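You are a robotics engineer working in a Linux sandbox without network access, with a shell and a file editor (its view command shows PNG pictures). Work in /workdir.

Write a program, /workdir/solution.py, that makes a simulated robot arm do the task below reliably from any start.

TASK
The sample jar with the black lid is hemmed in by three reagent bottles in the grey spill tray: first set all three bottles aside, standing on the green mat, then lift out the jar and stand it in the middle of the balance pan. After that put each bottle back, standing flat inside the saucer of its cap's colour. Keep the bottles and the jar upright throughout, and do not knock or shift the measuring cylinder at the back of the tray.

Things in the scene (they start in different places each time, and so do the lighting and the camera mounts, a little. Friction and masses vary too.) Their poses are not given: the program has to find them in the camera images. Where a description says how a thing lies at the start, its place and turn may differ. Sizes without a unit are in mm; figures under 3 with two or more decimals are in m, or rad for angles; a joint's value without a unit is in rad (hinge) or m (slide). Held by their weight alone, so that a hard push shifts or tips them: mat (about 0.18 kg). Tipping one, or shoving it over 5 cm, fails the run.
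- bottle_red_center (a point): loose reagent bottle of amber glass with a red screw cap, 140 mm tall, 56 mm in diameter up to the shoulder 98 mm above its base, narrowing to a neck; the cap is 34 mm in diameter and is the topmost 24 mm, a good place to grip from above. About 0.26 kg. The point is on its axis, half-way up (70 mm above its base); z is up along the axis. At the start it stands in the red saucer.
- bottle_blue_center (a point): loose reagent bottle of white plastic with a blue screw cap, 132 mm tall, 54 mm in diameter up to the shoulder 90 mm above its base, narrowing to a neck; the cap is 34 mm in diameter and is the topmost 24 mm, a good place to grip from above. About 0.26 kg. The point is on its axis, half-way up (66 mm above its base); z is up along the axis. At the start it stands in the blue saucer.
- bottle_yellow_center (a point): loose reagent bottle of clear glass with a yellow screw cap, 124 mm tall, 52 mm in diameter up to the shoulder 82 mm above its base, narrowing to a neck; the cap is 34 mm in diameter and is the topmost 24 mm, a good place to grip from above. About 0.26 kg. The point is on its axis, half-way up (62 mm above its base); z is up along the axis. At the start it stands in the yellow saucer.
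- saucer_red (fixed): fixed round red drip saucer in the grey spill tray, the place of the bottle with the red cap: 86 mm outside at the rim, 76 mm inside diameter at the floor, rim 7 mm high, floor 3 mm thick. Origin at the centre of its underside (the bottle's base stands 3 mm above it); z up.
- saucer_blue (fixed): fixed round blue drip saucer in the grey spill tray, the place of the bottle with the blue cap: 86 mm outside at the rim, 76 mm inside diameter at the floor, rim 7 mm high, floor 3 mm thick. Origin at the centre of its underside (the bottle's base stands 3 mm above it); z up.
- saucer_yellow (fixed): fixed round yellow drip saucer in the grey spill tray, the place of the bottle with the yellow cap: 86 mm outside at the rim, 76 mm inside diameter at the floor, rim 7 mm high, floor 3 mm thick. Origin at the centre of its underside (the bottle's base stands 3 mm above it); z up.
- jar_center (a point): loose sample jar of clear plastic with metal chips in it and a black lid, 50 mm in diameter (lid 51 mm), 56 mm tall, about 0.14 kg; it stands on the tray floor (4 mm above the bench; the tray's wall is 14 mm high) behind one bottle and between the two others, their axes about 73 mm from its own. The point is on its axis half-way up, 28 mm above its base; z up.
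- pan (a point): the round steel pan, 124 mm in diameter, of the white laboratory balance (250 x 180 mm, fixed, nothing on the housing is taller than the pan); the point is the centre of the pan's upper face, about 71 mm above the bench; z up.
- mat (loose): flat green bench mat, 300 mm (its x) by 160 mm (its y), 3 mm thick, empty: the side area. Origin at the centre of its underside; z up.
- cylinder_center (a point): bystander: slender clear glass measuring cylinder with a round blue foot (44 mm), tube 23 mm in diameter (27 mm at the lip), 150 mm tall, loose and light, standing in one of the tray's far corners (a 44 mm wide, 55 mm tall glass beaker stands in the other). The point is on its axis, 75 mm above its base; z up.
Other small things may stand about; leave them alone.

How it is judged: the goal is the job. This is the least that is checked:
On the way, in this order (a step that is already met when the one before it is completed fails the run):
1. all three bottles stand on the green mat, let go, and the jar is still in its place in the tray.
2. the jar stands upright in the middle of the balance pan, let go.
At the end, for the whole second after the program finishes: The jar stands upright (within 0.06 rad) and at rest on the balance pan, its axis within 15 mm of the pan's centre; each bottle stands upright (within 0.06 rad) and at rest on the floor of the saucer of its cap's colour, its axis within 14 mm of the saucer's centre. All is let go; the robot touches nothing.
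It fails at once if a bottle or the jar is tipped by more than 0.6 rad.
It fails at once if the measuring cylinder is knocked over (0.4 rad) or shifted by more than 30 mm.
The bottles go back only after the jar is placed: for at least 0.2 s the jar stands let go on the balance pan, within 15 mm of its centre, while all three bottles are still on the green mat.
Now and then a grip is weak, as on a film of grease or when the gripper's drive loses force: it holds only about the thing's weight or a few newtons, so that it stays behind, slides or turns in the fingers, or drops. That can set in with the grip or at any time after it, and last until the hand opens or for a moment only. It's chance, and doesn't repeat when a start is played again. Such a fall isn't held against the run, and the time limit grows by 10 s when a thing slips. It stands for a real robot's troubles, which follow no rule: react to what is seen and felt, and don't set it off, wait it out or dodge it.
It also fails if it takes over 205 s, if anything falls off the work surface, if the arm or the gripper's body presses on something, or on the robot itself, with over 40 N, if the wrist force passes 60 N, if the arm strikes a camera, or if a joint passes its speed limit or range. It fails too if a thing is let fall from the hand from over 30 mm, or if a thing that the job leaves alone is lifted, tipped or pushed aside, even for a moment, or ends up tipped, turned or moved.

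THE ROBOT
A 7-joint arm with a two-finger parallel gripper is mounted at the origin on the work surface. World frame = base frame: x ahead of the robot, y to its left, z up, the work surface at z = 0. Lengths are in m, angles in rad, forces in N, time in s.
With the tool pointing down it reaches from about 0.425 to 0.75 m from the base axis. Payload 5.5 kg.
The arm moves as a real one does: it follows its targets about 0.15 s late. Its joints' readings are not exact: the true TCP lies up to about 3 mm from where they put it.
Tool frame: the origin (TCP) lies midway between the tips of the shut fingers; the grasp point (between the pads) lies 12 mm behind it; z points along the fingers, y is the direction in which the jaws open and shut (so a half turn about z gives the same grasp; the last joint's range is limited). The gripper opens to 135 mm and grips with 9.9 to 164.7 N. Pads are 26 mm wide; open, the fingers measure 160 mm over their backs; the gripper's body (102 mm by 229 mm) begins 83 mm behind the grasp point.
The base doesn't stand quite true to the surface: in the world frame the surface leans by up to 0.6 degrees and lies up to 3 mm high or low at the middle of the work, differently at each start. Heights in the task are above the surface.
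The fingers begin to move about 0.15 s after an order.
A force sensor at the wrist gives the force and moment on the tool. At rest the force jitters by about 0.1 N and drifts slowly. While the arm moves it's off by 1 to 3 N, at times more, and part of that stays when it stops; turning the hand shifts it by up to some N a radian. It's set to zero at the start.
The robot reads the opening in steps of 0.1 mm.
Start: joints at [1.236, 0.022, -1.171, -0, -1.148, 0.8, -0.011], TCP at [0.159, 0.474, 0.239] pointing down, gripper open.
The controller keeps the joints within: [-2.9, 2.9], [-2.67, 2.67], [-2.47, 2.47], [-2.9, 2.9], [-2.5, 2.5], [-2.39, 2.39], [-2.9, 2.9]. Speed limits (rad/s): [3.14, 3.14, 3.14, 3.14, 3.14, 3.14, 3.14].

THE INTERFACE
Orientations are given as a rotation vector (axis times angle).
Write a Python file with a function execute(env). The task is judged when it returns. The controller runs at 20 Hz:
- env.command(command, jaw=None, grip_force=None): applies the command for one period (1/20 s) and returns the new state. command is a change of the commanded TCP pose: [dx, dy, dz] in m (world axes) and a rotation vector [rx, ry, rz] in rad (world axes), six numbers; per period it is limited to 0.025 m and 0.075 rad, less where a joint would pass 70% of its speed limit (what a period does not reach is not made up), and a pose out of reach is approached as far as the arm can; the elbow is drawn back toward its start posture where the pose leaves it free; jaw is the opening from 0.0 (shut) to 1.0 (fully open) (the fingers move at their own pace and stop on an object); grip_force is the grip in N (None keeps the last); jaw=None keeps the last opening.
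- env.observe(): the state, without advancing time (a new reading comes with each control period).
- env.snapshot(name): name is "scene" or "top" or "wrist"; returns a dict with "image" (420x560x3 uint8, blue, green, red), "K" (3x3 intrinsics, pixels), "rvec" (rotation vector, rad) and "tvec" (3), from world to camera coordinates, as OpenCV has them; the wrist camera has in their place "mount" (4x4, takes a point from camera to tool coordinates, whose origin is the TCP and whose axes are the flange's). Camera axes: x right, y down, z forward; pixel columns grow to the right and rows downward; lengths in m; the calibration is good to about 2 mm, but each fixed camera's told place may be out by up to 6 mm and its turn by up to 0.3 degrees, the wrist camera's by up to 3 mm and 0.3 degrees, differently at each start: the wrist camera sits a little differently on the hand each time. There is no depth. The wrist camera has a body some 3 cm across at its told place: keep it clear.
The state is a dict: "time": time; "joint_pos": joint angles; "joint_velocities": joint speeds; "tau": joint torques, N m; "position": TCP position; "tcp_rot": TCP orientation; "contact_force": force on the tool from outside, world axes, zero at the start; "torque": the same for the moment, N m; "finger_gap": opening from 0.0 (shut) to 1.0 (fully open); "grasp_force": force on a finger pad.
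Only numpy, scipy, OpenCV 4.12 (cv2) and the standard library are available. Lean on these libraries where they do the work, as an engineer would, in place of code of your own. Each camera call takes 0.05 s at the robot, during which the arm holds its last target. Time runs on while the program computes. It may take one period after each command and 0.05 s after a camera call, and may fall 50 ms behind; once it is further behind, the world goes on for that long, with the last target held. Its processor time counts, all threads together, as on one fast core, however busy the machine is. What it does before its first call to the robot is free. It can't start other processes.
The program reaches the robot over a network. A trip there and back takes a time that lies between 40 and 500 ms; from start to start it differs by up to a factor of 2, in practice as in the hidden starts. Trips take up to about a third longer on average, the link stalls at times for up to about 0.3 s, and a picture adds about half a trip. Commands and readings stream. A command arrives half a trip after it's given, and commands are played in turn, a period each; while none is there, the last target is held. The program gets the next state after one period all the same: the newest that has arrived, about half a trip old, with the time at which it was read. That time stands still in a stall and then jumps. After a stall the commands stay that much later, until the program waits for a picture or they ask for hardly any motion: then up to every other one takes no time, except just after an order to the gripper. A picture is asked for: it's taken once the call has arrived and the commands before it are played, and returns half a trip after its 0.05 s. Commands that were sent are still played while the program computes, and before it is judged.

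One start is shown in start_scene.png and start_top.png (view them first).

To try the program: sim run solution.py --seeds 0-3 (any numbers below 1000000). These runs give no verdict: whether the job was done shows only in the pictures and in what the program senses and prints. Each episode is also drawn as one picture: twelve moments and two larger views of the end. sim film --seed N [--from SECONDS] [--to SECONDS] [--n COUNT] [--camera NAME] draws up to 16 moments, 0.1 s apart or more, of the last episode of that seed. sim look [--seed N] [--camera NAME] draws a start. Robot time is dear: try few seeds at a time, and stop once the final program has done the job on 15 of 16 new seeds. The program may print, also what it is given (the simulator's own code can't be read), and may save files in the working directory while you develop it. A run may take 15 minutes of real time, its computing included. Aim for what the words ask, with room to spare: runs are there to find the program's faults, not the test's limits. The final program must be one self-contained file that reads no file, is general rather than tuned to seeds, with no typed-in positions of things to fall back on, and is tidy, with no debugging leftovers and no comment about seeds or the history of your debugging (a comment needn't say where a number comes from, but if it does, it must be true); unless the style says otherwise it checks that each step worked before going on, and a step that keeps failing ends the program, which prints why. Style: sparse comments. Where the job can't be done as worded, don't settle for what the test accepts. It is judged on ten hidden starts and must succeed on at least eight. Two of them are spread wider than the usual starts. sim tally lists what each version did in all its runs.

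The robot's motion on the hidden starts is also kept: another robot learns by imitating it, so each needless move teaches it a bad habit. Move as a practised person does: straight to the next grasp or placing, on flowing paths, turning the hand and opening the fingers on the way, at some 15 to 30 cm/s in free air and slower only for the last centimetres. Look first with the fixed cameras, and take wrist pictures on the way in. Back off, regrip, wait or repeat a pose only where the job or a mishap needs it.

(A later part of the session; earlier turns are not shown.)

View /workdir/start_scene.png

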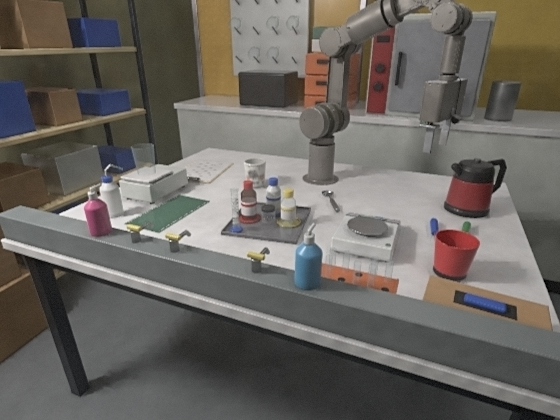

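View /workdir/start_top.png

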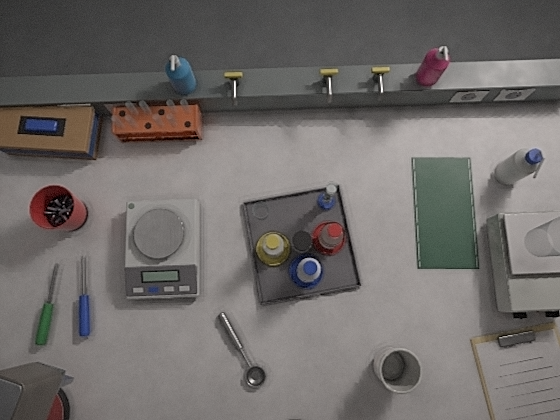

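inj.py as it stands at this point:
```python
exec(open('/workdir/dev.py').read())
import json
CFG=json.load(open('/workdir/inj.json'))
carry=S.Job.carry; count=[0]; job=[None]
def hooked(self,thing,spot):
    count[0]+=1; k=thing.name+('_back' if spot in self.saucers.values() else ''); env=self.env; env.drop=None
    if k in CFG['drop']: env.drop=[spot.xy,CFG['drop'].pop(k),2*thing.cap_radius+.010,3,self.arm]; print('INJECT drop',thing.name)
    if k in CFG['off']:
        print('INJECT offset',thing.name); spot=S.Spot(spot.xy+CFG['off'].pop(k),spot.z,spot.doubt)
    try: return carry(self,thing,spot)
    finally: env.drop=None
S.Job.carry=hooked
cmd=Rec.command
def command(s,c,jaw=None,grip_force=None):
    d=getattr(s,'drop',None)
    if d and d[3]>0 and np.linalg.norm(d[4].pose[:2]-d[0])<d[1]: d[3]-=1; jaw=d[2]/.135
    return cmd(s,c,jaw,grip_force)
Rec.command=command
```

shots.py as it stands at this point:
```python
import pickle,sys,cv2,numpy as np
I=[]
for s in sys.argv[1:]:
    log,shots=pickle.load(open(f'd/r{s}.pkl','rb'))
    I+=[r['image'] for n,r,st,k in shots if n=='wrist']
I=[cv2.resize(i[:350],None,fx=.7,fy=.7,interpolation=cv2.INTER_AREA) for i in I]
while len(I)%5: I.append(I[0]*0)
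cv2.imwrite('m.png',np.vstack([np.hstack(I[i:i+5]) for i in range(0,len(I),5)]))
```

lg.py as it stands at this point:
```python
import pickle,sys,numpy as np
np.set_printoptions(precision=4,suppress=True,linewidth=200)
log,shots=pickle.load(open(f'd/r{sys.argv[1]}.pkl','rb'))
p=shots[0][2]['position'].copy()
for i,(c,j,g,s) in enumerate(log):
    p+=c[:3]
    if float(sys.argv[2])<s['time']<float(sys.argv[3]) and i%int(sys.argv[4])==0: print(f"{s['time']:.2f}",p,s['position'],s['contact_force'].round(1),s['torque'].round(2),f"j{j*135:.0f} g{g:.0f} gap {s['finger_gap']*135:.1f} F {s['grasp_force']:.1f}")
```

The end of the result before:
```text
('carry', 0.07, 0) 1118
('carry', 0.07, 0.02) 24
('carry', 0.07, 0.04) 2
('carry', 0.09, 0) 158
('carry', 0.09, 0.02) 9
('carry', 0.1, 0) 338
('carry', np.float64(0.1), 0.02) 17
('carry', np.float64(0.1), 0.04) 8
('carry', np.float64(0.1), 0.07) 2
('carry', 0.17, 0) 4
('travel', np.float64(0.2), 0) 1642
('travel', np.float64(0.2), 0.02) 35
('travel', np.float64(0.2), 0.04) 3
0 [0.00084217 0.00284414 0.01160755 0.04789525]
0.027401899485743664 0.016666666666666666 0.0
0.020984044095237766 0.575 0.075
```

```bash
cd /workdir; cat solution.py | sed -n '1,200p'
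```

```bash
cd /workdir; sed -n '200,$p' solution.py
```

```bash
cd /workdir; sim run inj.py --seeds 6; mv d/last.pkl d/r6.pkl; python3 shots.py 6
```

View /workdir/m.png

```text
"""Set three bottles aside, stand the jar on the balance, and put the bottles back."""
from dataclasses import dataclass
from itertools import product

import cv2
import numpy as np
from scipy.ndimage import gaussian_filter1d
from scipy.spatial.distance import cdist
from scipy.spatial.transform import Rotation

DT = 0.05
STROKE = 0.135
REACH = (0.42, 0.75)
MAT_Z, TRAY_Z, SAUCER_Z, RIM_Z, PAN_Z = 0.003, 0.004, 0.007, 0.011, 0.071
SAUCER_R, PAN_R = 0.043, 0.062
BODY_HALF, BODY_ABOVE_TCP = (0.051, 0.115), 0.095

# height, radius, cap radius, cap depth
SIZES = {"red": (0.140, 0.028, 0.017, 0.024), "blue": (0.132, 0.027, 0.017, 0.024),
         "yellow": (0.124, 0.026, 0.017, 0.024), "jar": (0.056, 0.0255, 0.025, 0.010)}
COLOURS = ("red", "blue", "yellow")
OPAQUE_FROM = {"red": 0.020, "blue": 0.0, "yellow": 0.012}      # height where a bottle hides its saucer
CYLINDER, BEAKER, BALANCE = (0.017, 0.154), (0.028, 0.059), (0.125, PAN_Z)     # keep-out radius, top

FACING = np.pi      # hand yaw that keeps the wrist camera on the robot's side
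HOVER = 0.035       # fingertips above a thing for its picture
BITE = 0.020        # fingertips below the top of a gripped thing
CARRY_Z = 0.070     # underside of a carried thing: above small clutter
GRIP = 14.0         # light enough to slide before a set-down presses hard
SPEED, TURN_RATE = 0.26, 1.0
TRIES = 7
UP = np.array([0, 0, 1, 0, 0])


class Failure(Exception):
    """The job cannot go on."""


class Mishap(Exception):
    """A step went wrong and can be tried again."""


@dataclass(eq=False)
class Spot:
    xy: np.ndarray
    z: float
    doubt: float = 0.0      # how far z may be out


@dataclass(eq=False)
class Thing:
    name: str
    height: float
    radius: float
    cap_radius: float
    cap_depth: float
    xy: np.ndarray          # of the cap
    z: float                # of the base
    doubt: float = 0.0
    moved: bool = False
    lost: bool = False

    @property
    def top(self):
        return self.z + self.height

    @property
    def opening(self):
        return 2 * self.cap_radius + 0.028


def unit(angle):
    return np.stack([np.cos(angle), np.sin(angle)], -1)


def length(v):
    return np.linalg.norm(v, axis=-1)


def wrap(angle):
    return (angle + np.pi) % (2 * np.pi) - np.pi


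def grid(half, step):
    ticks = np.arange(-round(half / step), round(half / step) + 1) * step
    return np.stack(np.meshgrid(ticks, ticks), -1).reshape(-1, 2)


# ---------------------------------------------------------------- seeing

def tint(image, colour):
    b, g, r = cv2.split(image)
    lead = {"red": r - np.maximum(g, b), "blue": b - np.maximum(g, r),
            "yellow": np.minimum(r, g) - b, "green": g - np.maximum(r, b)}[colour]
    return lead / (np.maximum(np.maximum(r, g), b) + 15)


def darkness(image):
    return -0.5 * np.log(cv2.cvtColor(image, cv2.COLOR_BGR2GRAY) + 15)


class View:
    def __init__(self, shot, state=None):
        self.image = shot["image"].astype(np.float32)
        if state is None:
            turn = Rotation.from_rotvec(np.ravel(shot["rvec"])).as_matrix()
            self.eye = -turn.T @ np.ravel(shot["tvec"])
        else:
            tool, mount = Rotation.from_rotvec(state["tcp_rot"]).as_matrix(), np.asarray(shot["mount"])
            turn = (tool @ mount[:3, :3]).T
            self.eye = state["position"] + tool @ mount[:3, 3]
        self.KR = np.asarray(shot["K"]) @ turn

    def sample(self, feature, xy, z):
        x, y, z = (np.float32(a - e) for a, e in zip((xy[..., 0], xy[..., 1], z), self.eye))
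        u, v, w = (a * x + b * y + c * z for a, b, c in self.KR.astype(np.float32))
        return cv2.remap(feature, u / w, v / w, cv2.INTER_LINEAR, borderMode=cv2.BORDER_REPLICATE)

    def outline(self, feature, guess, span, z, radius, depth=0.0, arc=np.pi, fill=1.0, rim=0.0):
        """Centre and score of an upright cylinder's silhouette, its top face at height z.

        The feature must be stronger inside. For shiny things `rim` and `fill` weigh instead
        any edge along the outline and any difference between inside and outside.
        """
        feature = cv2.GaussianBlur(feature, (0, 0), 0.9)
        pixel = (self.eye[2] - z) / length(np.cross(self.KR[0], self.KR[2]))
        best, to_eye = guess, self.eye[:2] - guess
        angles = np.arctan2(to_eye[1], to_eye[0]) + np.linspace(-arc, arc, 48)
        outward, onward = 1.7 * pixel * unit(angles), 1.7 * pixel * unit(angles + np.pi / 2)
        heights = z - depth * (unit(angles) @ to_eye > radius)
        coarse = max(2.5 * pixel, span / 70)
        for half, step in ((span, coarse), (coarse, 0.4 * pixel)):
            centres = best + grid(half, step)
            points = centres[:, None] + radius * unit(angles)
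            inside, outside = (self.sample(feature, points + d, heights) for d in (-outward, outward))
            score = ((inside - outside) / (abs(inside - outside) + 0.06)).mean(1)
            if rim:
                on, before, after = (self.sample(feature, points + d, heights) for d in (0, -onward, onward))
                across, along = abs(inside - on) + abs(outside - on), abs(before - on) + abs(after - on)
                score = fill * abs(score) + rim * ((across - along) / (across + along + 0.04)).mean(1)
            best = centres[score.argmax()]
        return best, score.max()

    def cap(self, thing, guess, span, base=None):
        top = thing.top if base is None else base + thing.height
        shape = guess, span, top, thing.cap_radius, thing.cap_depth
        if thing.name == "jar":
            return self.outline(darkness(self.image), *shape, fill=0.4, rim=0.8)
        return self.outline(tint(self.image, thing.name), *shape)

    def stands_flat(self, bottle, saucer):
        """Whether the bottle's base is right under its cap, with the saucer showing all round its near side."""
        colour = tint(self.image, bottle.name)
        z = SAUCER_Z + OPAQUE_FROM[bottle.name]
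        foot, score = self.outline(-colour, bottle.xy, 0.022, z, bottle.radius, arc=1.4)
        to_eye = self.eye[:2] - saucer
        arc = saucer + 0.037 * unit(np.arctan2(to_eye[1], to_eye[0]) + np.linspace(-1.2, 1.2, 25))
        ring = self.sample(colour, arc[None], SAUCER_Z)
        return score > 0.6 and length(foot - bottle.xy) < 0.005 and ring.min() > 0.55 * ring.max()

    def saucer(self, colour, guess, span):
        return self.outline(tint(self.image, colour), guess, span, RIM_Z, SAUCER_R)

    def pan(self, guess, span, arc=np.pi):
        return self.outline(darkness(self.image), guess, span, PAN_Z, PAN_R, arc=arc, fill=0.0, rim=1.0)


class BenchMap:
    """A picture redrawn as a map of the bench at one height."""
    STEP = 0.0025

    def __init__(self, view, z, centre=(0.52, 0.0), half=(0.38, 0.64)):
        xs, ys = (np.arange(c - h, c + h, self.STEP) for c, h in zip(centre, half))
        self.xy = np.stack(np.meshgrid(xs, ys), -1)
        self.image = view.sample(view.image, self.xy, z)
        self.reachable = abs(length(self.xy) - np.mean(REACH)) < np.ptp(REACH) / 2 + 0.05

    def offsets(self, radius):
        n = int(radius / self.STEP) + 1
        y, x = np.mgrid[-n:n + 1, -n:n + 1] * self.STEP
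        return np.hypot(x, y), np.arctan2(y, x)

    def ring(self, values, inner, outer):
        r, _ = self.offsets(outer)
        kernel = ((r >= inner) & (r <= outer)).astype(np.float32)
        return cv2.filter2D(values, -1, kernel / kernel.sum())

    def roundness(self, values, radius):
        values = cv2.GaussianBlur(values, (0, 0), 0.8)
        gx, gy = cv2.Sobel(values, -1, 1, 0), cv2.Sobel(values, -1, 0, 1)
        power = gx * gx + gy * gy + 0.06 ** 2
        r, angle = self.offsets(radius + 3 * self.STEP)
        kernel = np.exp(-0.5 * ((r - radius) / self.STEP) ** 2)
        kernel /= kernel.sum()
        return (cv2.filter2D((gx * gx - gy * gy) / power, -1, kernel * np.cos(2 * angle))
                + cv2.filter2D(2 * gx * gy / power, -1, kernel * np.sin(2 * angle)))

    def peak(self, score, allowed, least, what, xy=None):
        score = np.where(allowed, score, -np.inf)
        if score.max() < least:
```

```text
        if score.max() < least:
            raise Mishap(f"the {what} is not to be seen")
        return (self.xy if xy is None else xy).reshape(-1, 2)[score.argmax()]


def find_saucers(view, bench):
    rings = {}
    for colour in COLOURS:
        amount = np.clip(tint(bench.image, colour), 0, 0.25)
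        rings[colour] = bench.ring(amount, 0.031, 0.042) - bench.ring(amount, 0.047, 0.056)
    window = np.ones((int(0.36 / bench.STEP) | 1,) * 2, np.uint8)
    together = np.minimum.reduce([cv2.dilate(r, window) for r in rings.values()])
    allowed = bench.reachable & (together > 0.8 * together.max())
    return {c: view.saucer(c, bench.peak(r, allowed, 0.08, f"{c} saucer"), 0.006)[0]
            for c, r in rings.items()}


def tray_frame(saucers):
    """The point between the side saucers, and the directions to the tray's back and to its left."""
    points = np.array(list(saucers.values()))
    front = points[cdist(points, points).sum(1).argmin()]
    middle = (points.sum(0) - front) / 2
    back = (middle - front) / length(middle - front)
    return middle, back, np.array([-back[1], back[0]])


def find_cylinder(view, tray, blue):
    middle, back, left = tray
    bench = BenchMap(view, TRAY_Z + 0.005, middle, (0.2, 0.2))
    behind_cap = view.eye[:2] + (blue.xy - view.eye[:2]) * view.eye[2] / (view.eye[2] - blue.top)
    elsewhere = (length(bench.xy - blue.xy) > 0.047) & (length(bench.xy - behind_cap) > 0.024)
    foot = np.clip(tint(bench.image, "blue"), 0, 0.2) * elsewhere
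    score = bench.ring(foot, 0.010, 0.022) - bench.ring(foot, 0.025, 0.032)
    offset = bench.xy - middle
    corners = (offset @ back > 0.05) & (abs(offset @ left) > 0.04) & (length(offset) < 0.18)
    return bench.peak(score, corners, 0.03, "measuring cylinder")


def find_jar(view, tray, saucers):
    middle, back, left = tray
    height, radius = SIZES["jar"][:2]
    bench = BenchMap(view, TRAY_Z + height, middle, (0.15, 0.15))
    dark = darkness(bench.image)
    contrast = bench.ring(dark, 0, 0.022) - bench.ring(dark, 0.029, 0.037)
    offset = bench.xy - middle
    score = bench.roundness(dark, radius) + 1.5 * contrast + 0.12 * (length(offset) < 0.015)
    behind = (abs(offset @ back - 0.035) < 0.055) & (abs(offset @ left) < 0.045)
    apart = np.all([length(bench.xy - xy) > 0.06 for xy in saucers.values()], axis=0)
    return bench.peak(score, behind & apart, 0.1, "jar")


def find_pan(view):
    bench = BenchMap(view, PAN_Z)
    dark = darkness(bench.image)
    b, g, r = cv2.split(bench.image)
    brightest = np.maximum(np.maximum(b, g), r)
    coloured = (brightest - np.minimum(np.minimum(b, g), r)) / (brightest + 15)
    rough = abs(cv2.Laplacian(cv2.GaussianBlur(dark, (0, 0), 1.0), -1))
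    score = bench.roundness(dark, PAN_R) - bench.ring(coloured, 0, 0.075) - 10 * bench.ring(rough, 0, 0.05)
    return view.pan(bench.peak(score, bench.reachable, 0.2, "balance pan"), 0.005)[0]


def find_mat(bench):
    """Mask of the mat without whatever lies on it."""
    grey = np.median(bench.image[bench.reachable], axis=0)
    green = cv2.GaussianBlur(tint(bench.image * (grey.mean() / grey), "green"), (0, 0), 0.7)
    coarse, xy = np.clip(green, 0, 0.06)[::3, ::3], bench.xy[::3, ::3]
    window = grid(24, 1).reshape(49, 49, 2) * 3 * bench.STEP

    def beyond(offset, angle):
        return np.maximum(abs(offset @ unit(angle)) - 0.15, abs(offset @ unit(angle + np.pi / 2)) - 0.08)

    angles, scores = np.radians(np.arange(0, 180, 3)), []
    for angle in angles:
        edge = beyond(window, angle)
        inside, border = edge < 0, (edge >= 0) & (edge < 0.015)
        kernel = inside / inside.sum() - 0.5 * border / border.sum()
        scores.append(cv2.filter2D(coarse, -1, kernel, borderType=cv2.BORDER_CONSTANT))
    best = np.argmax([score.max() for score in scores])
    centre = bench.peak(scores[best], True, 0.02, "mat", xy)
    usual = cv2.medianBlur(np.clip(green * 1000, 0, 255).astype(np.uint8), 31) / 1000
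    return (beyond(bench.xy - centre, angles[best]) < 0) & (green > 0.5 * usual)


def find_mat_places(bench, tray):
    """Three free places on the mat, the one farthest from the tray first."""
    room = cv2.distanceTransform(find_mat(bench).astype(np.uint8), cv2.DIST_L2, 5)[::5, ::5] * bench.STEP
    xy = bench.xy[::5, ::5]
    usable = (room > 0.036) & (length(xy) > REACH[0] + 0.02) & (length(xy) < REACH[1] - 0.015)
    xy, room = xy[usable], room[usable]
    single = length(xy - tray) + 20 * np.maximum(0.060 - room, 0)
    apart = cdist(xy, xy)
    pair = np.where(apart > 0.072, 8 * np.maximum(0.087 - apart, 0), np.inf) + (single + single[:, None]) / 2
    pair = pair.astype(np.float32)
    cost = pair[:, :, None] + pair[:, None, :] + pair[None, :, :]
    if not np.isfinite(cost).any():
        raise Mishap("there is no room for three bottles on the mat")
    chosen = xy[list(np.unravel_index(cost.argmin(), cost.shape))]
    return sorted(chosen, key=lambda p: -length(p - tray))


# ---------------------------------------------------------------- paths: rows of x, y, z, yaw, lean

def bezier(a, b, c, n=12):
    u = np.linspace(0, 1, n)[:, None]
    return (1 - u) ** 2 * np.asarray(a) + 2 * u * (1 - u) * np.asarray(b) + u ** 2 * np.asarray(c)


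def arch(start, goal, rise, level, bend, corners):
    """Straight up by rise, then across at level, bowed sideways by bend, and round down onto the goal."""
    across = goal[:2] - start[:2]
    span = max(length(across), 1e-6)
    a, b = np.minimum(np.array(corners) / span, 0.5)
    u, z = np.vstack([[0, start[2]], bezier([0, start[2] + rise], [0, level], [a, level]),
                      np.linspace([a, level], [1 - b, level], 24),
                      bezier([1 - b, level], [1, level], [1, goal[2]])]).T
    side = np.array([-across[1], across[0]]) / span
    xy = start[:2] + np.outer(u, across) + np.outer(4 * bend * u * (1 - u), side)
    return np.column_stack([xy, z, start[3:] + np.outer(u * u * (3 - 2 * u), goal[3:] - start[3:])])


def room(poses, obstacles, opening, load=None):
    """Free distance, beside or above, for each part of the hand, each obstacle and each pose."""
    z, yaw, lean = poses[:, 2:].T
    offset = obstacles[:, None, :2] - poses[:, :2]
    radius, top = obstacles[:, 2:3], obstacles[:, 3:4]
    x, y = (offset * unit(yaw)).sum(-1), abs((offset * unit(yaw + np.pi / 2)).sum(-1))
    body = np.hypot(np.maximum(abs(x - BODY_ABOVE_TCP * np.sin(lean)) - BODY_HALF[0], 0),
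                    np.maximum(y - BODY_HALF[1], 0))
    finger = np.hypot(np.maximum(abs(x) - 0.013, 0), np.maximum(abs(y - opening / 2 - 0.006) - 0.007, 0))
    parts = [(finger, z), (body, z + BODY_ABOVE_TCP - BODY_HALF[0] * np.sin(lean))]
    if load:
        parts.append((length(offset) - load.radius, z + BITE - load.height))
    return np.vstack([np.maximum(beside - radius, 1.5 * (under - top)) for beside, under in parts])


def plan(start, goal, rise, lowest, obstacles, opening, load=None):
    lowest = max(lowest, start[2] + rise, goal[2])
    shapes = [(lift + 1.2 * abs(bend) - 0.15 * sum(corners), lowest + lift, bend, corners)
              for lift in (0, 0.015, 0.03, 0.06, 0.1, 0.13) for corners in product((0.12, 0.06, 0.025), repeat=2)
              for bend in (0, 0.02, -0.02, 0.04, -0.04, 0.07, -0.07, 0.12, -0.12)]
    for _, *shape in sorted(shapes):
        path = arch(start, goal, rise, *shape)
        radius = length(path[:, :2])
        within = (radius.min() >= min(REACH[0], radius[0], radius[-1]) - 0.02
                  and radius.max() <= max(REACH[1], radius[0], radius[-1]))
        free = room(path, obstacles, opening, load)
        wanted = np.minimum(np.minimum(free[:, 0], free[:, -1]) - 0.004, 0.022)
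        if within and (free.min(1) >= wanted).all():
            return path
    raise Failure("there is no free path")


def timed(path, creep=0.0, creep_speed=0.0):
    """The path as one pose per period, easing in and out; its last `creep` metres are taken slowly."""
    steps = np.diff(path, axis=0)
    along = np.r_[0, np.cumsum(np.maximum(length(steps[:, :3]), length(steps[:, 3:]) * SPEED / TURN_RATE) + 1e-9)]
    s = np.linspace(0, along[-1], int(along[-1] / 0.002) + 3)
    points = np.column_stack([np.interp(s, along, column) for column in path.T])
    curvature = length(gaussian_filter1d(np.gradient(np.gradient(points[:, :3], s, axis=0), s, axis=0), 4, axis=0))
    limit = np.minimum(SPEED ** 2, 0.9 / (curvature + 1e-6))        # squared speeds from here on
    limit[s >= s[-1] - creep] = creep_speed ** 2
    limit = np.minimum.accumulate((limit + 2 * 0.4 * s)[::-1])[::-1] - 2 * 0.4 * s
    speed, marks = 0.0, [0.0]
    while marks[-1] < s[-1]:
        speed = min(speed + 0.6 * DT, np.sqrt(max(np.interp(marks[-1], s, limit), 2e-5)))
        marks.append(marks[-1] + speed * DT)
    poses = np.column_stack([np.interp(marks, s, column) for column in points.T])
    return gaussian_filter1d(np.pad(poses, ((1, 3), (0, 0)), "edge"), 1.2, axis=0, mode="nearest", radius=3)


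# ---------------------------------------------------------------- the arm

class Arm:
    def __init__(self, env):
        self.env = env
        self.state = env.observe()
        self.turn = Rotation.from_rotvec(self.state["tcp_rot"])
        x_axis = self.turn.apply([1, 0, 0])
        self.pose = np.r_[self.state["position"], FACING + wrap(np.arctan2(x_axis[1], x_axis[0]) - FACING), 0]
        self.opening = STROKE
        self.delay = 0.6    # from a command to its reading; measured on every long move

    @property
    def gap(self):
        return self.state["finger_gap"] * STROKE

    @property
    def push(self):
        return self.state["contact_force"][2]

    def step(self, pose=None):
        pose = self.pose if pose is None else pose
        turn = Rotation.from_euler("xyz", [np.pi, pose[4], pose[3]])
        command = np.r_[pose[:3] - self.pose[:3], (turn * self.turn.inv()).as_rotvec()]
        self.state = self.env.command(command, jaw=self.opening / STROKE, grip_force=GRIP)
        self.pose, self.turn = pose, turn

    def follow(self, path, watch=None, creep=0.0):
        """Run along the path; brake and return False as soon as watch() is true."""
        poses, delays = timed(path, creep, 0.003 / self.delay if creep else 0.0), []
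        for i, pose in enumerate(poses):
            stride = pose - self.pose
            self.step(pose)
            if watch and watch():
                self.brake(stride)
                return False
            if i > 20 and length(stride[:3]) > 0.15 * DT:
                delays.append((i - length(poses[:i + 1, :3] - self.state["position"]).argmin()) * DT)
                self.delay = max(np.median(delays), 0.25)
        return True

    def brake(self, stride):
        if stride[2] < 0:       # take back the part of a descent that the arm has not yet made
            self.step(self.pose + np.clip(self.state["position"][2] - self.pose[2], 0, 0.015) * UP)
        if length(stride[:2]) > 0.002:
            for share in (0.6, 0.3, 0.1):
                self.step(self.pose + share * stride * (1 - UP))

    def wait(self, until, seconds):
        for _ in range(int(seconds / DT)):
            if until():
                return True
            self.step()
        return False

    def release(self, thing):
        self.opening = thing.opening
        if not self.wait(lambda: self.gap > 2 * thing.cap_radius + 0.008 and self.state["grasp_force"] < 1, 3.0):
            raise Failure("the fingers do not open")

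    def holds(self, thing):
        return abs(self.gap - 2 * thing.cap_radius) < 0.004

    def look(self):
        def arrived():
            return length(self.state["position"] - self.pose[:3]) < 0.008

        self.step()
        self.step()
        shot, self.state = self.env.snapshot("wrist"), self.env.observe()
        if not arrived():
            if not self.wait(arrived, 1.5):     # out of reach: go on from where the arm is
                self.pose = np.r_[self.state["position"], self.pose[3:]]
            shot, self.state = self.env.snapshot("wrist"), self.env.observe()
        return View(shot, self.state)


# ---------------------------------------------------------------- the job

class Job:
    def __init__(self, env):
        self.env, self.arm = env, Arm(env)
        self.shift = None       # from the top camera's positions to the wrist camera's
        self.idle = 0.0         # upward force on the empty hand

    def survey(self, view):
        bench = BenchMap(view, RIM_Z)
        saucers = find_saucers(view, bench)
        tray = middle, _, left = tray_frame(saucers)
        self.saucers = {c: Spot(xy, SAUCER_Z, 0.0025) for c, xy in saucers.items()}
        bottles = {c: Thing(c, *SIZES[c], xy, SAUCER_Z) for c, xy in saucers.items()}
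        for bottle in bottles.values():
            bottle.xy = view.cap(bottle, bottle.xy, 0.005)[0]
        self.jar = Thing("jar", *SIZES["jar"], find_jar(view, tray, saucers), TRAY_Z)
        self.cylinder = Spot(find_cylinder(view, tray, bottles["blue"]), TRAY_Z)
        self.beaker = Spot(self.cylinder.xy - 2 * left * ((self.cylinder.xy - middle) @ left), TRAY_Z)
        self.pan_from_top = find_pan(view)
        self.pan = Spot(self.pan_from_top, PAN_Z, 0.007)
        self.places = [Spot(xy, MAT_Z, 0.007) for xy in find_mat_places(bench, middle)]
        self.bottles = sorted(bottles.values(), key=lambda b: length(b.xy - self.places[1].xy))

    def obstacles(self, skip=None):
        """Upright cylinders: x, y, radius, top."""
        return np.array([[*t.xy, t.radius, t.top] for t in [*self.bottles, self.jar] if t is not skip]
                        + [[*self.cylinder.xy, *CYLINDER], [*self.beaker.xy, *BEAKER], [*self.pan.xy, *BALANCE]])

    def grasp(self, thing, liked_yaw):
        """The grasp with the least turn and lean of the hand that leaves room all round."""
        yaw, lean = (a.ravel() for a in np.meshgrid(FACING + np.linspace(-1.7, 1.7, 35), np.linspace(0, 0.3, 4)))
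        poses = np.column_stack([np.tile([*thing.xy, thing.top - BITE], (len(yaw), 1)), yaw, lean])
        free = np.minimum(room(poses, self.obstacles(thing), thing.opening).min(0), 0.028)
        return poses[np.argmax(free - 0.006 * abs(yaw - liked_yaw) - 0.03 * lean)]

    def travel(self, goal, opening):
        """Move the empty hand, setting its opening once it is clear of what it stands over."""
        arm, obstacles = self.arm, self.obstacles()
        if length(goal - arm.pose) < 1e-4:
            return
        below = obstacles[length(obstacles[:, :2] - arm.pose[:2]) < 0.04, 3]
        clear = max(below.max(initial=0) + 0.01, arm.pose[2])
        level = max(clear, goal[2])
        if length(goal[:2] - arm.pose[:2]) > 0.08:
            level = max(level, goal[2] + 0.02, below.max(initial=0) + 0.05)

        def set_opening():
            if arm.pose[2] >= clear - 0.005:
                arm.opening = opening

        arm.follow(plan(arm.pose, goal, clear - arm.pose[2], level, obstacles, max(opening, arm.opening)), set_opening)

    def hover(self, thing):
        self.travel(np.r_[thing.xy, thing.top + HOVER, self.grasp(thing, FACING)[3], 0], thing.opening)

    def search(self, thing):
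        """Find a thing that fell or moved, from higher up."""
        for beyond in (0.03, 0.10, -0.05):
            eye = thing.xy + [beyond, 0]
            eye = eye * np.clip(length(eye), *REACH) / length(eye)
            self.travel(np.r_[eye, 0.22, FACING, 0], STROKE)
            view = self.arm.look()
            bases = [MAT_Z]
            if thing is self.jar and length(thing.xy - self.pan.xy) < 0.25:
                bases += [PAN_Z - 0.028, PAN_Z - 0.014, PAN_Z]
            xy, score, base = max(((*view.cap(thing, thing.xy, 0.11, z), z) for z in bases), key=lambda fit: fit[1])
            if score > 0.52:
                thing.xy, thing.z, thing.doubt, thing.lost = xy, base, 0.007, False
                return
        raise Failure(f"{thing.name}: not found standing upright anywhere near")

    def measure_saucer(self, view, colour):
        saucer = self.saucers[colour]
        xy, score = view.saucer(colour, saucer.xy, 0.035 if self.shift is None else 0.01)
        if score < 0.3:
            return
        if self.shift is None:
            self.shift = xy - saucer.xy
            for item in [*self.saucers.values(), *self.places, *self.bottles,
                         self.jar, self.pan, self.cylinder, self.beaker]:
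                item.xy = item.xy + self.shift
        saucer.xy = xy

    def approach(self, thing):
        """Stop over the thing, measure it with the wrist camera, and return the picture."""
        if thing.lost:
            self.search(thing)
        self.hover(thing)
        self.arm.wait(lambda: self.arm.gap > thing.opening - 0.02, 1.5)
        view = self.arm.look()
        self.idle = self.arm.push
        if thing.name in COLOURS and not thing.moved:
            self.measure_saucer(view, thing.name)
        xy, score = view.cap(thing, thing.xy, 0.06 if thing is self.jar else 0.025)
        if score < (0.35 if length(xy - thing.xy) < 0.012 else 0.5):
            thing.lost = True
            raise Mishap("it is not where it was")
        thing.xy = xy
        if length(xy - self.arm.pose[:2]) > 0.025:
            raise Mishap("it stands too far to one side of the hand")
        return view

    def grip(self, thing):
        arm = self.arm
        goal = self.grasp(thing, arm.pose[3])
        if abs(goal[3] - arm.pose[3]) > 0.25:
            self.travel(np.r_[goal[:2], arm.pose[2], goal[3], 0], thing.opening)
        above = goal + (BITE + 0.004) * UP
        path = np.vstack([bezier(arm.pose, above + 0.014 * UP, above), goal])
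        if not arm.follow(path, lambda: arm.push > self.idle + 10):
            raise Mishap("the fingers met something on the way down")
        arm.opening = 0.0
        arm.wait(lambda: arm.state["grasp_force"] > 0.5 * GRIP and arm.holds(thing), 2.0)
        if not arm.holds(thing):
            arm.release(thing)
            raise Mishap("the fingers did not close on it")

    def carry(self, thing, spot):
        arm = self.arm
        hang, doubt = arm.state["position"][2] - thing.z, spot.doubt + thing.doubt
        thing.moved = True
        last_held = arm.state["position"]

        def over(height):
            return np.r_[spot.xy, spot.z + hang + height, arm.pose[3:]]

        def slipped_or_landed():
            nonlocal last_held
            if not arm.holds(thing):
                return True
            last_held = arm.state["position"]
            arrived = length(last_held[:2] - spot.xy) < 0.008 and arm.pose[2] < over(0.025)[2]
            return arrived and arm.push > self.idle + 6

        def move(path, creep=0.0):
            stopped = not arm.follow(path, slipped_or_landed, creep)
            if not arm.holds(thing):
                if length(last_held[:2] - thing.xy) > 0.008 or last_held[2] > thing.top + 0.02:
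                    thing.xy, thing.lost = last_held[:2], True
                arm.opening = thing.opening
                if arm.pose[2] < max(thing.top, spot.z + thing.height) + 0.005:
                    arm.release(thing)
                raise Mishap("it slipped from the fingers")
            return stopped

        path = plan(arm.pose, over(0.03), 0.028, hang + CARRY_Z, self.obstacles(thing), 2 * thing.cap_radius, thing)
        if spot is self.pan:
            move(path)
            xy, score = arm.look().pan(spot.xy, 0.028, arc=1.6)
            if score > 0.3:
                spot.xy = xy
            path = bezier(arm.pose, over(0.024), over(0.016))
        landed = move(np.vstack([path, over(-doubt - 0.008)]), 2 * doubt + 0.008)
        error = arm.state["position"][2] - hang - spot.z
        arm.release(thing)
        thing.xy, thing.z, thing.doubt = arm.pose[:2], spot.z, 0.0
        if not landed or abs(error) > spot.doubt:
            thing.doubt = 0.003
            raise Mishap("it did not touch down at the expected height")
        thing.z += error

    def transfer(self, thing, spot, rest=None):
        """Bring the thing to the spot. If it may stand tilted in the tray, stand it on `rest` first."""
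        for _ in range(TRIES):
            try:
                view = self.approach(thing)
                tilted = (rest is not None and length(thing.xy - rest.xy) > 0.03
                          and min(length(thing.xy - s.xy) for s in self.saucers.values()) < 0.1
                          and not view.stands_flat(thing, spot.xy))
                if not tilted and length(thing.xy - spot.xy) < 0.0075:
                    return
                self.grip(thing)
                self.carry(thing, rest if tilted else spot)
                if not tilted:
                    return
                reason = "it does not stand flat in its saucer"
            except Mishap as mishap:
                reason = mishap
            print(f"{thing.name}: {reason}")
        raise Failure(f"gave up on {thing.name}: {reason}")

    def jar_is_on_pan(self):
        lid, score = View(self.env.snapshot("top")).cap(self.jar, self.pan_from_top, 0.03)
        return score > 0.3 and length(lid - self.pan_from_top) < 0.015

    def strays(self):
        """Lift the hand away and return the bottles that are not seen in their saucers."""
        self.travel(np.r_[self.arm.pose[:2], 0.22, FACING, 0], self.arm.opening)
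        view = self.arm.look()
        fits = [(b, *view.cap(b, b.xy, 0.02)) for b in self.bottles]
        return [b for b, xy, score in fits if score < 0.3 or length(xy - self.saucers[b.name].xy) > 0.009]

    def run(self):
        for attempt in range(TRIES):
            try:
                self.survey(View(self.env.snapshot("top")))
                break
            except Mishap as mishap:
                if attempt == TRIES - 1:
                    raise Failure(mishap)

        for bottle, place in zip(self.bottles, self.places):
            self.transfer(bottle, place)
            if not bottle.doubt:        # the mat's height is now known by touch
                for other in self.places:
                    other.z, other.doubt = bottle.z, 0.005

        self.transfer(self.jar, self.pan)
        self.hover(self.bottles[-1])
        if not self.jar_is_on_pan():
            self.transfer(self.jar, self.pan)

        rests = dict(zip(self.bottles, self.places))
        for bottle in reversed(self.bottles):
            self.transfer(bottle, self.saucers[bottle.name], rests[bottle])
        for bottle in self.strays():
            self.transfer(bottle, self.saucers[bottle.name], rests[bottle])
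        if self.arm.pose[2] < CYLINDER[1]:
            self.travel(np.r_[self.arm.pose[:2], 0.22, FACING, 0], self.arm.opening)


def execute(env):
    cv2.setNumThreads(1)
    try:
        Job(env).run()
    except Failure as failure:
        print(f"Stopped: {failure}")
```

```text
seed 6: ran (99.76 s, 0.88 s of it while the program computed)
  peaks (forces smoothed over 0.04 s; joint_speed as a share of its limit): {'wrist_N': 28.25, 'joint_speed': 0.19}
  printed:
    INJECT offset red
    red: it did not touch down at the expected height
    red: it slipped from the fingers
    red: it slipped from the fingers
    INJECT offset yellow
    yellow: it did not touch down at the expected height
    yellow: it does not stand flat in its saucer
    INJECT offset blue
    blue: it did not touch down at the expected height
    blue: it does not stand flat in its saucer
seed 6 drawn, picture: /workdir/pics/film_28_6.png
1 run
```

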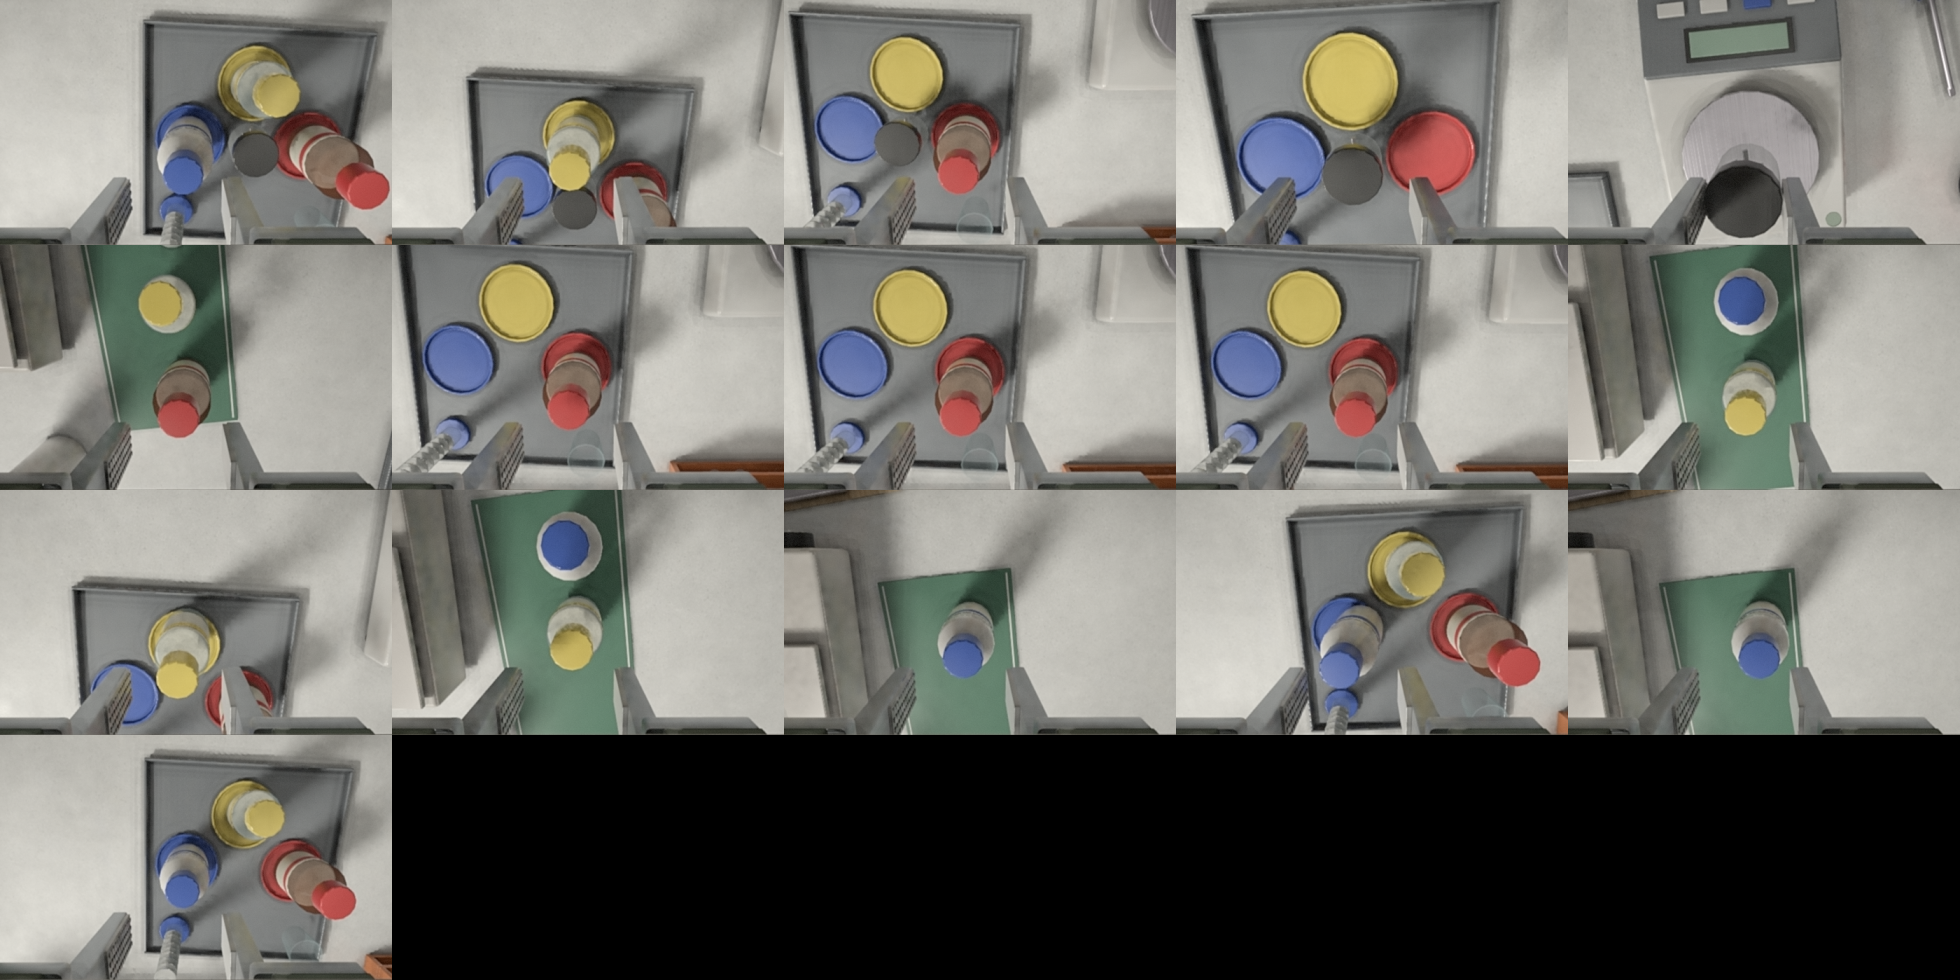

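```bash
cd /workdir; python3 lg.py 6 46 54 3 | grep -E "j0 "; python3 - <<'E'
s=open('solution.py').read()
s=s.replace("    room = cv2.distanceTransform","    free = cv2.distanceTransform").replace("(room > 0.036)","(free > 0.036)").replace("xy, room = xy[usable], room[usable]","xy, free = xy[usable], free[usable]").replace("0.060 - room","0.060 - free")
s=s.replace("raise Failure(mishap)","raise Failure(mishap) from None")
s=s.replace("    doubt: float = 0.0\n    moved","    doubt: float = 0.0      # how far z may be out\n    moved")
open('solution.py','w').write(s)
E
sim run solution.py --seeds 2000-2005
```

```text
47.93 [0.6846 0.0983 0.127 ] [0.6847 0.0994 0.1285] [ 0.9 -1.3 -0.3] [-0.   -0.01 -0.06] j0 g14 gap 62.0 F 0.0
47.93 [0.6846 0.0983 0.127 ] [0.6847 0.0994 0.1285] [ 0.9 -1.3 -0.3] [-0.   -0.01 -0.06] j0 g14 gap 62.0 F 0.0
48.25 [0.6846 0.0983 0.127 ] [0.6847 0.0994 0.1277] [ 0.7 -2.3  2. ] [-0.64 -0.03 -0.05] j0 g14 gap 36.8 F 1.8
48.39 [0.6846 0.0983 0.1279] [0.6847 0.0994 0.1277] [ 0.8 -1.1  0.5] [ 0.05 -0.02 -0.04] j0 g14 gap 33.7 F 14.0
48.55 [0.6846 0.0983 0.137 ] [0.6846 0.0994 0.1277] [ 0.9 -1.7  1.2] [-0.18 -0.02 -0.03] j0 g14 gap 33.7 F 12.8
48.70 [0.6844 0.0983 0.1586] [0.6845 0.0994 0.1276] [ 0.9 -1.7  1.4] [-0.19 -0.06 -0.04] j0 g14 gap 33.7 F 12.7
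48.85 [0.6826 0.0986 0.1815] [0.6844 0.0988 0.1279] [-0.3 -1.3 -3.2] [-0.02  0.05 -0.04] j0 g14 gap 33.7 F 12.7
49.00 [0.6772 0.0995 0.1837] [0.6853 0.0987 0.1424] [ 0.8 -1.1 -2.2] [-0.09  0.02 -0.04] j0 g14 gap 33.2 F 12.7
51.05 [0.6841 0.0963 0.127 ] [0.6843 0.0977 0.1281] [ 0.9 -0.9 -0.1] [-0.02 -0.01 -0.04] j0 g14 gap 62.0 F 0.0
51.20 [0.6841 0.0963 0.127 ] [0.6845 0.097  0.1278] [ 0.9 -1.  -0.1] [-0.02 -0.   -0.05] j0 g14 gap 61.2 F 0.0
51.35 [0.6841 0.0963 0.127 ] [0.6844 0.0967 0.1277] [ 0.7 -1.  -0.2] [-0.01 -0.   -0.05] j0 g14 gap 36.8 F 0.0
51.49 [0.6841 0.0963 0.1279] [0.6844 0.0966 0.1277] [ 0.9 -0.9  1.3] [ 0.11 -0.03 -0.04] j0 g14 gap 33.7 F 14.0
51.65 [0.6841 0.0963 0.137 ] [0.6841 0.0966 0.1276] [ 1.  -1.6  1.2] [-0.14 -0.07 -0.04] j0 g14 gap 33.7 F 14.0
51.79 [0.684  0.0964 0.1586] [0.6846 0.0967 0.129 ] [ 2.  -1.  -3.1] [-0.07 -0.08 -0.04] j0 g14 gap 33.6 F 14.0
51.95 [0.6823 0.097  0.1815] [0.6848 0.0967 0.1477] [ 0.8 -0.1  0.8] [ 0.04  0.03 -0.07] j0 g14 gap 31.0 F 6.1
53.76 [0.6848 0.0968 0.127 ] [0.6854 0.0968 0.1273] [ 0.6 -1.3  0.5] [-0.   -0.02 -0.06] j0 g14 gap 62.0 F 0.0
53.92 [0.6848 0.0968 0.127 ] [0.6861 0.0969 0.1277] [ 0.8 -1.3  0.1] [-0.   -0.02 -0.04] j0 g14 gap 53.8 F 0.0
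seed 2000: ran (58.08 s, 0.87 s of it while the program computed)
  peaks (forces smoothed over 0.04 s; joint_speed as a share of its limit): {'wrist_N': 31.33, 'joint_speed': 0.17}
seed 2001: ran (63.97 s, 0.88 s of it while the program computed)
  peaks (forces smoothed over 0.04 s; joint_speed as a share of its limit): {'wrist_N': 26.76, 'joint_speed': 0.21}
  printed:
    yellow: it slipped from the fingers
    yellow: it slipped from the fingers
seed 2002: ran (64.52 s, 0.86 s of it while the program computed)
  peaks (forces smoothed over 0.04 s; joint_speed as a share of its limit): {'wrist_N': 30.05, 'joint_speed': 0.19}
  printed:
    blue: it did not touch down at the expected height
seed 2003: ran (58.23 s, 0.92 s of it while the program computed)
  peaks (forces smoothed over 0.04 s; joint_speed as a share of its limit): {'wrist_N': 30.61, 'joint_speed': 0.18}
seed 2004: ran (58.78 s, 0.85 s of it while the program computed)
  peaks (forces smoothed over 0.04 s; joint_speed as a share of its limit): {'wrist_N': 29.55, 'joint_speed': 0.17}
seed 2005: ran (59.19 s, 0.8 s of it while the program computed)
  peaks (forces smoothed over 0.04 s; joint_speed as a share of its limit): {'wrist_N': 28.64, 'joint_speed': 0.18}
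  printed:
    red: it slipped from the fingers
    blue: it did not touch down at the expected height
seed 2000 drawn, picture: /workdir/pics/film_34_2000.png
seed 2001 drawn, picture: /workdir/pics/film_34_2001.png
seed 2002 drawn, picture: /workdir/pics/film_34_2002.png
seed 2003 drawn, picture: /workdir/pics/film_34_2003.png
seed 2004 drawn, picture: /workdir/pics/film_34_2004.png
seed 2005 drawn, picture: /workdir/pics/film_34_2005.png
6 run
```

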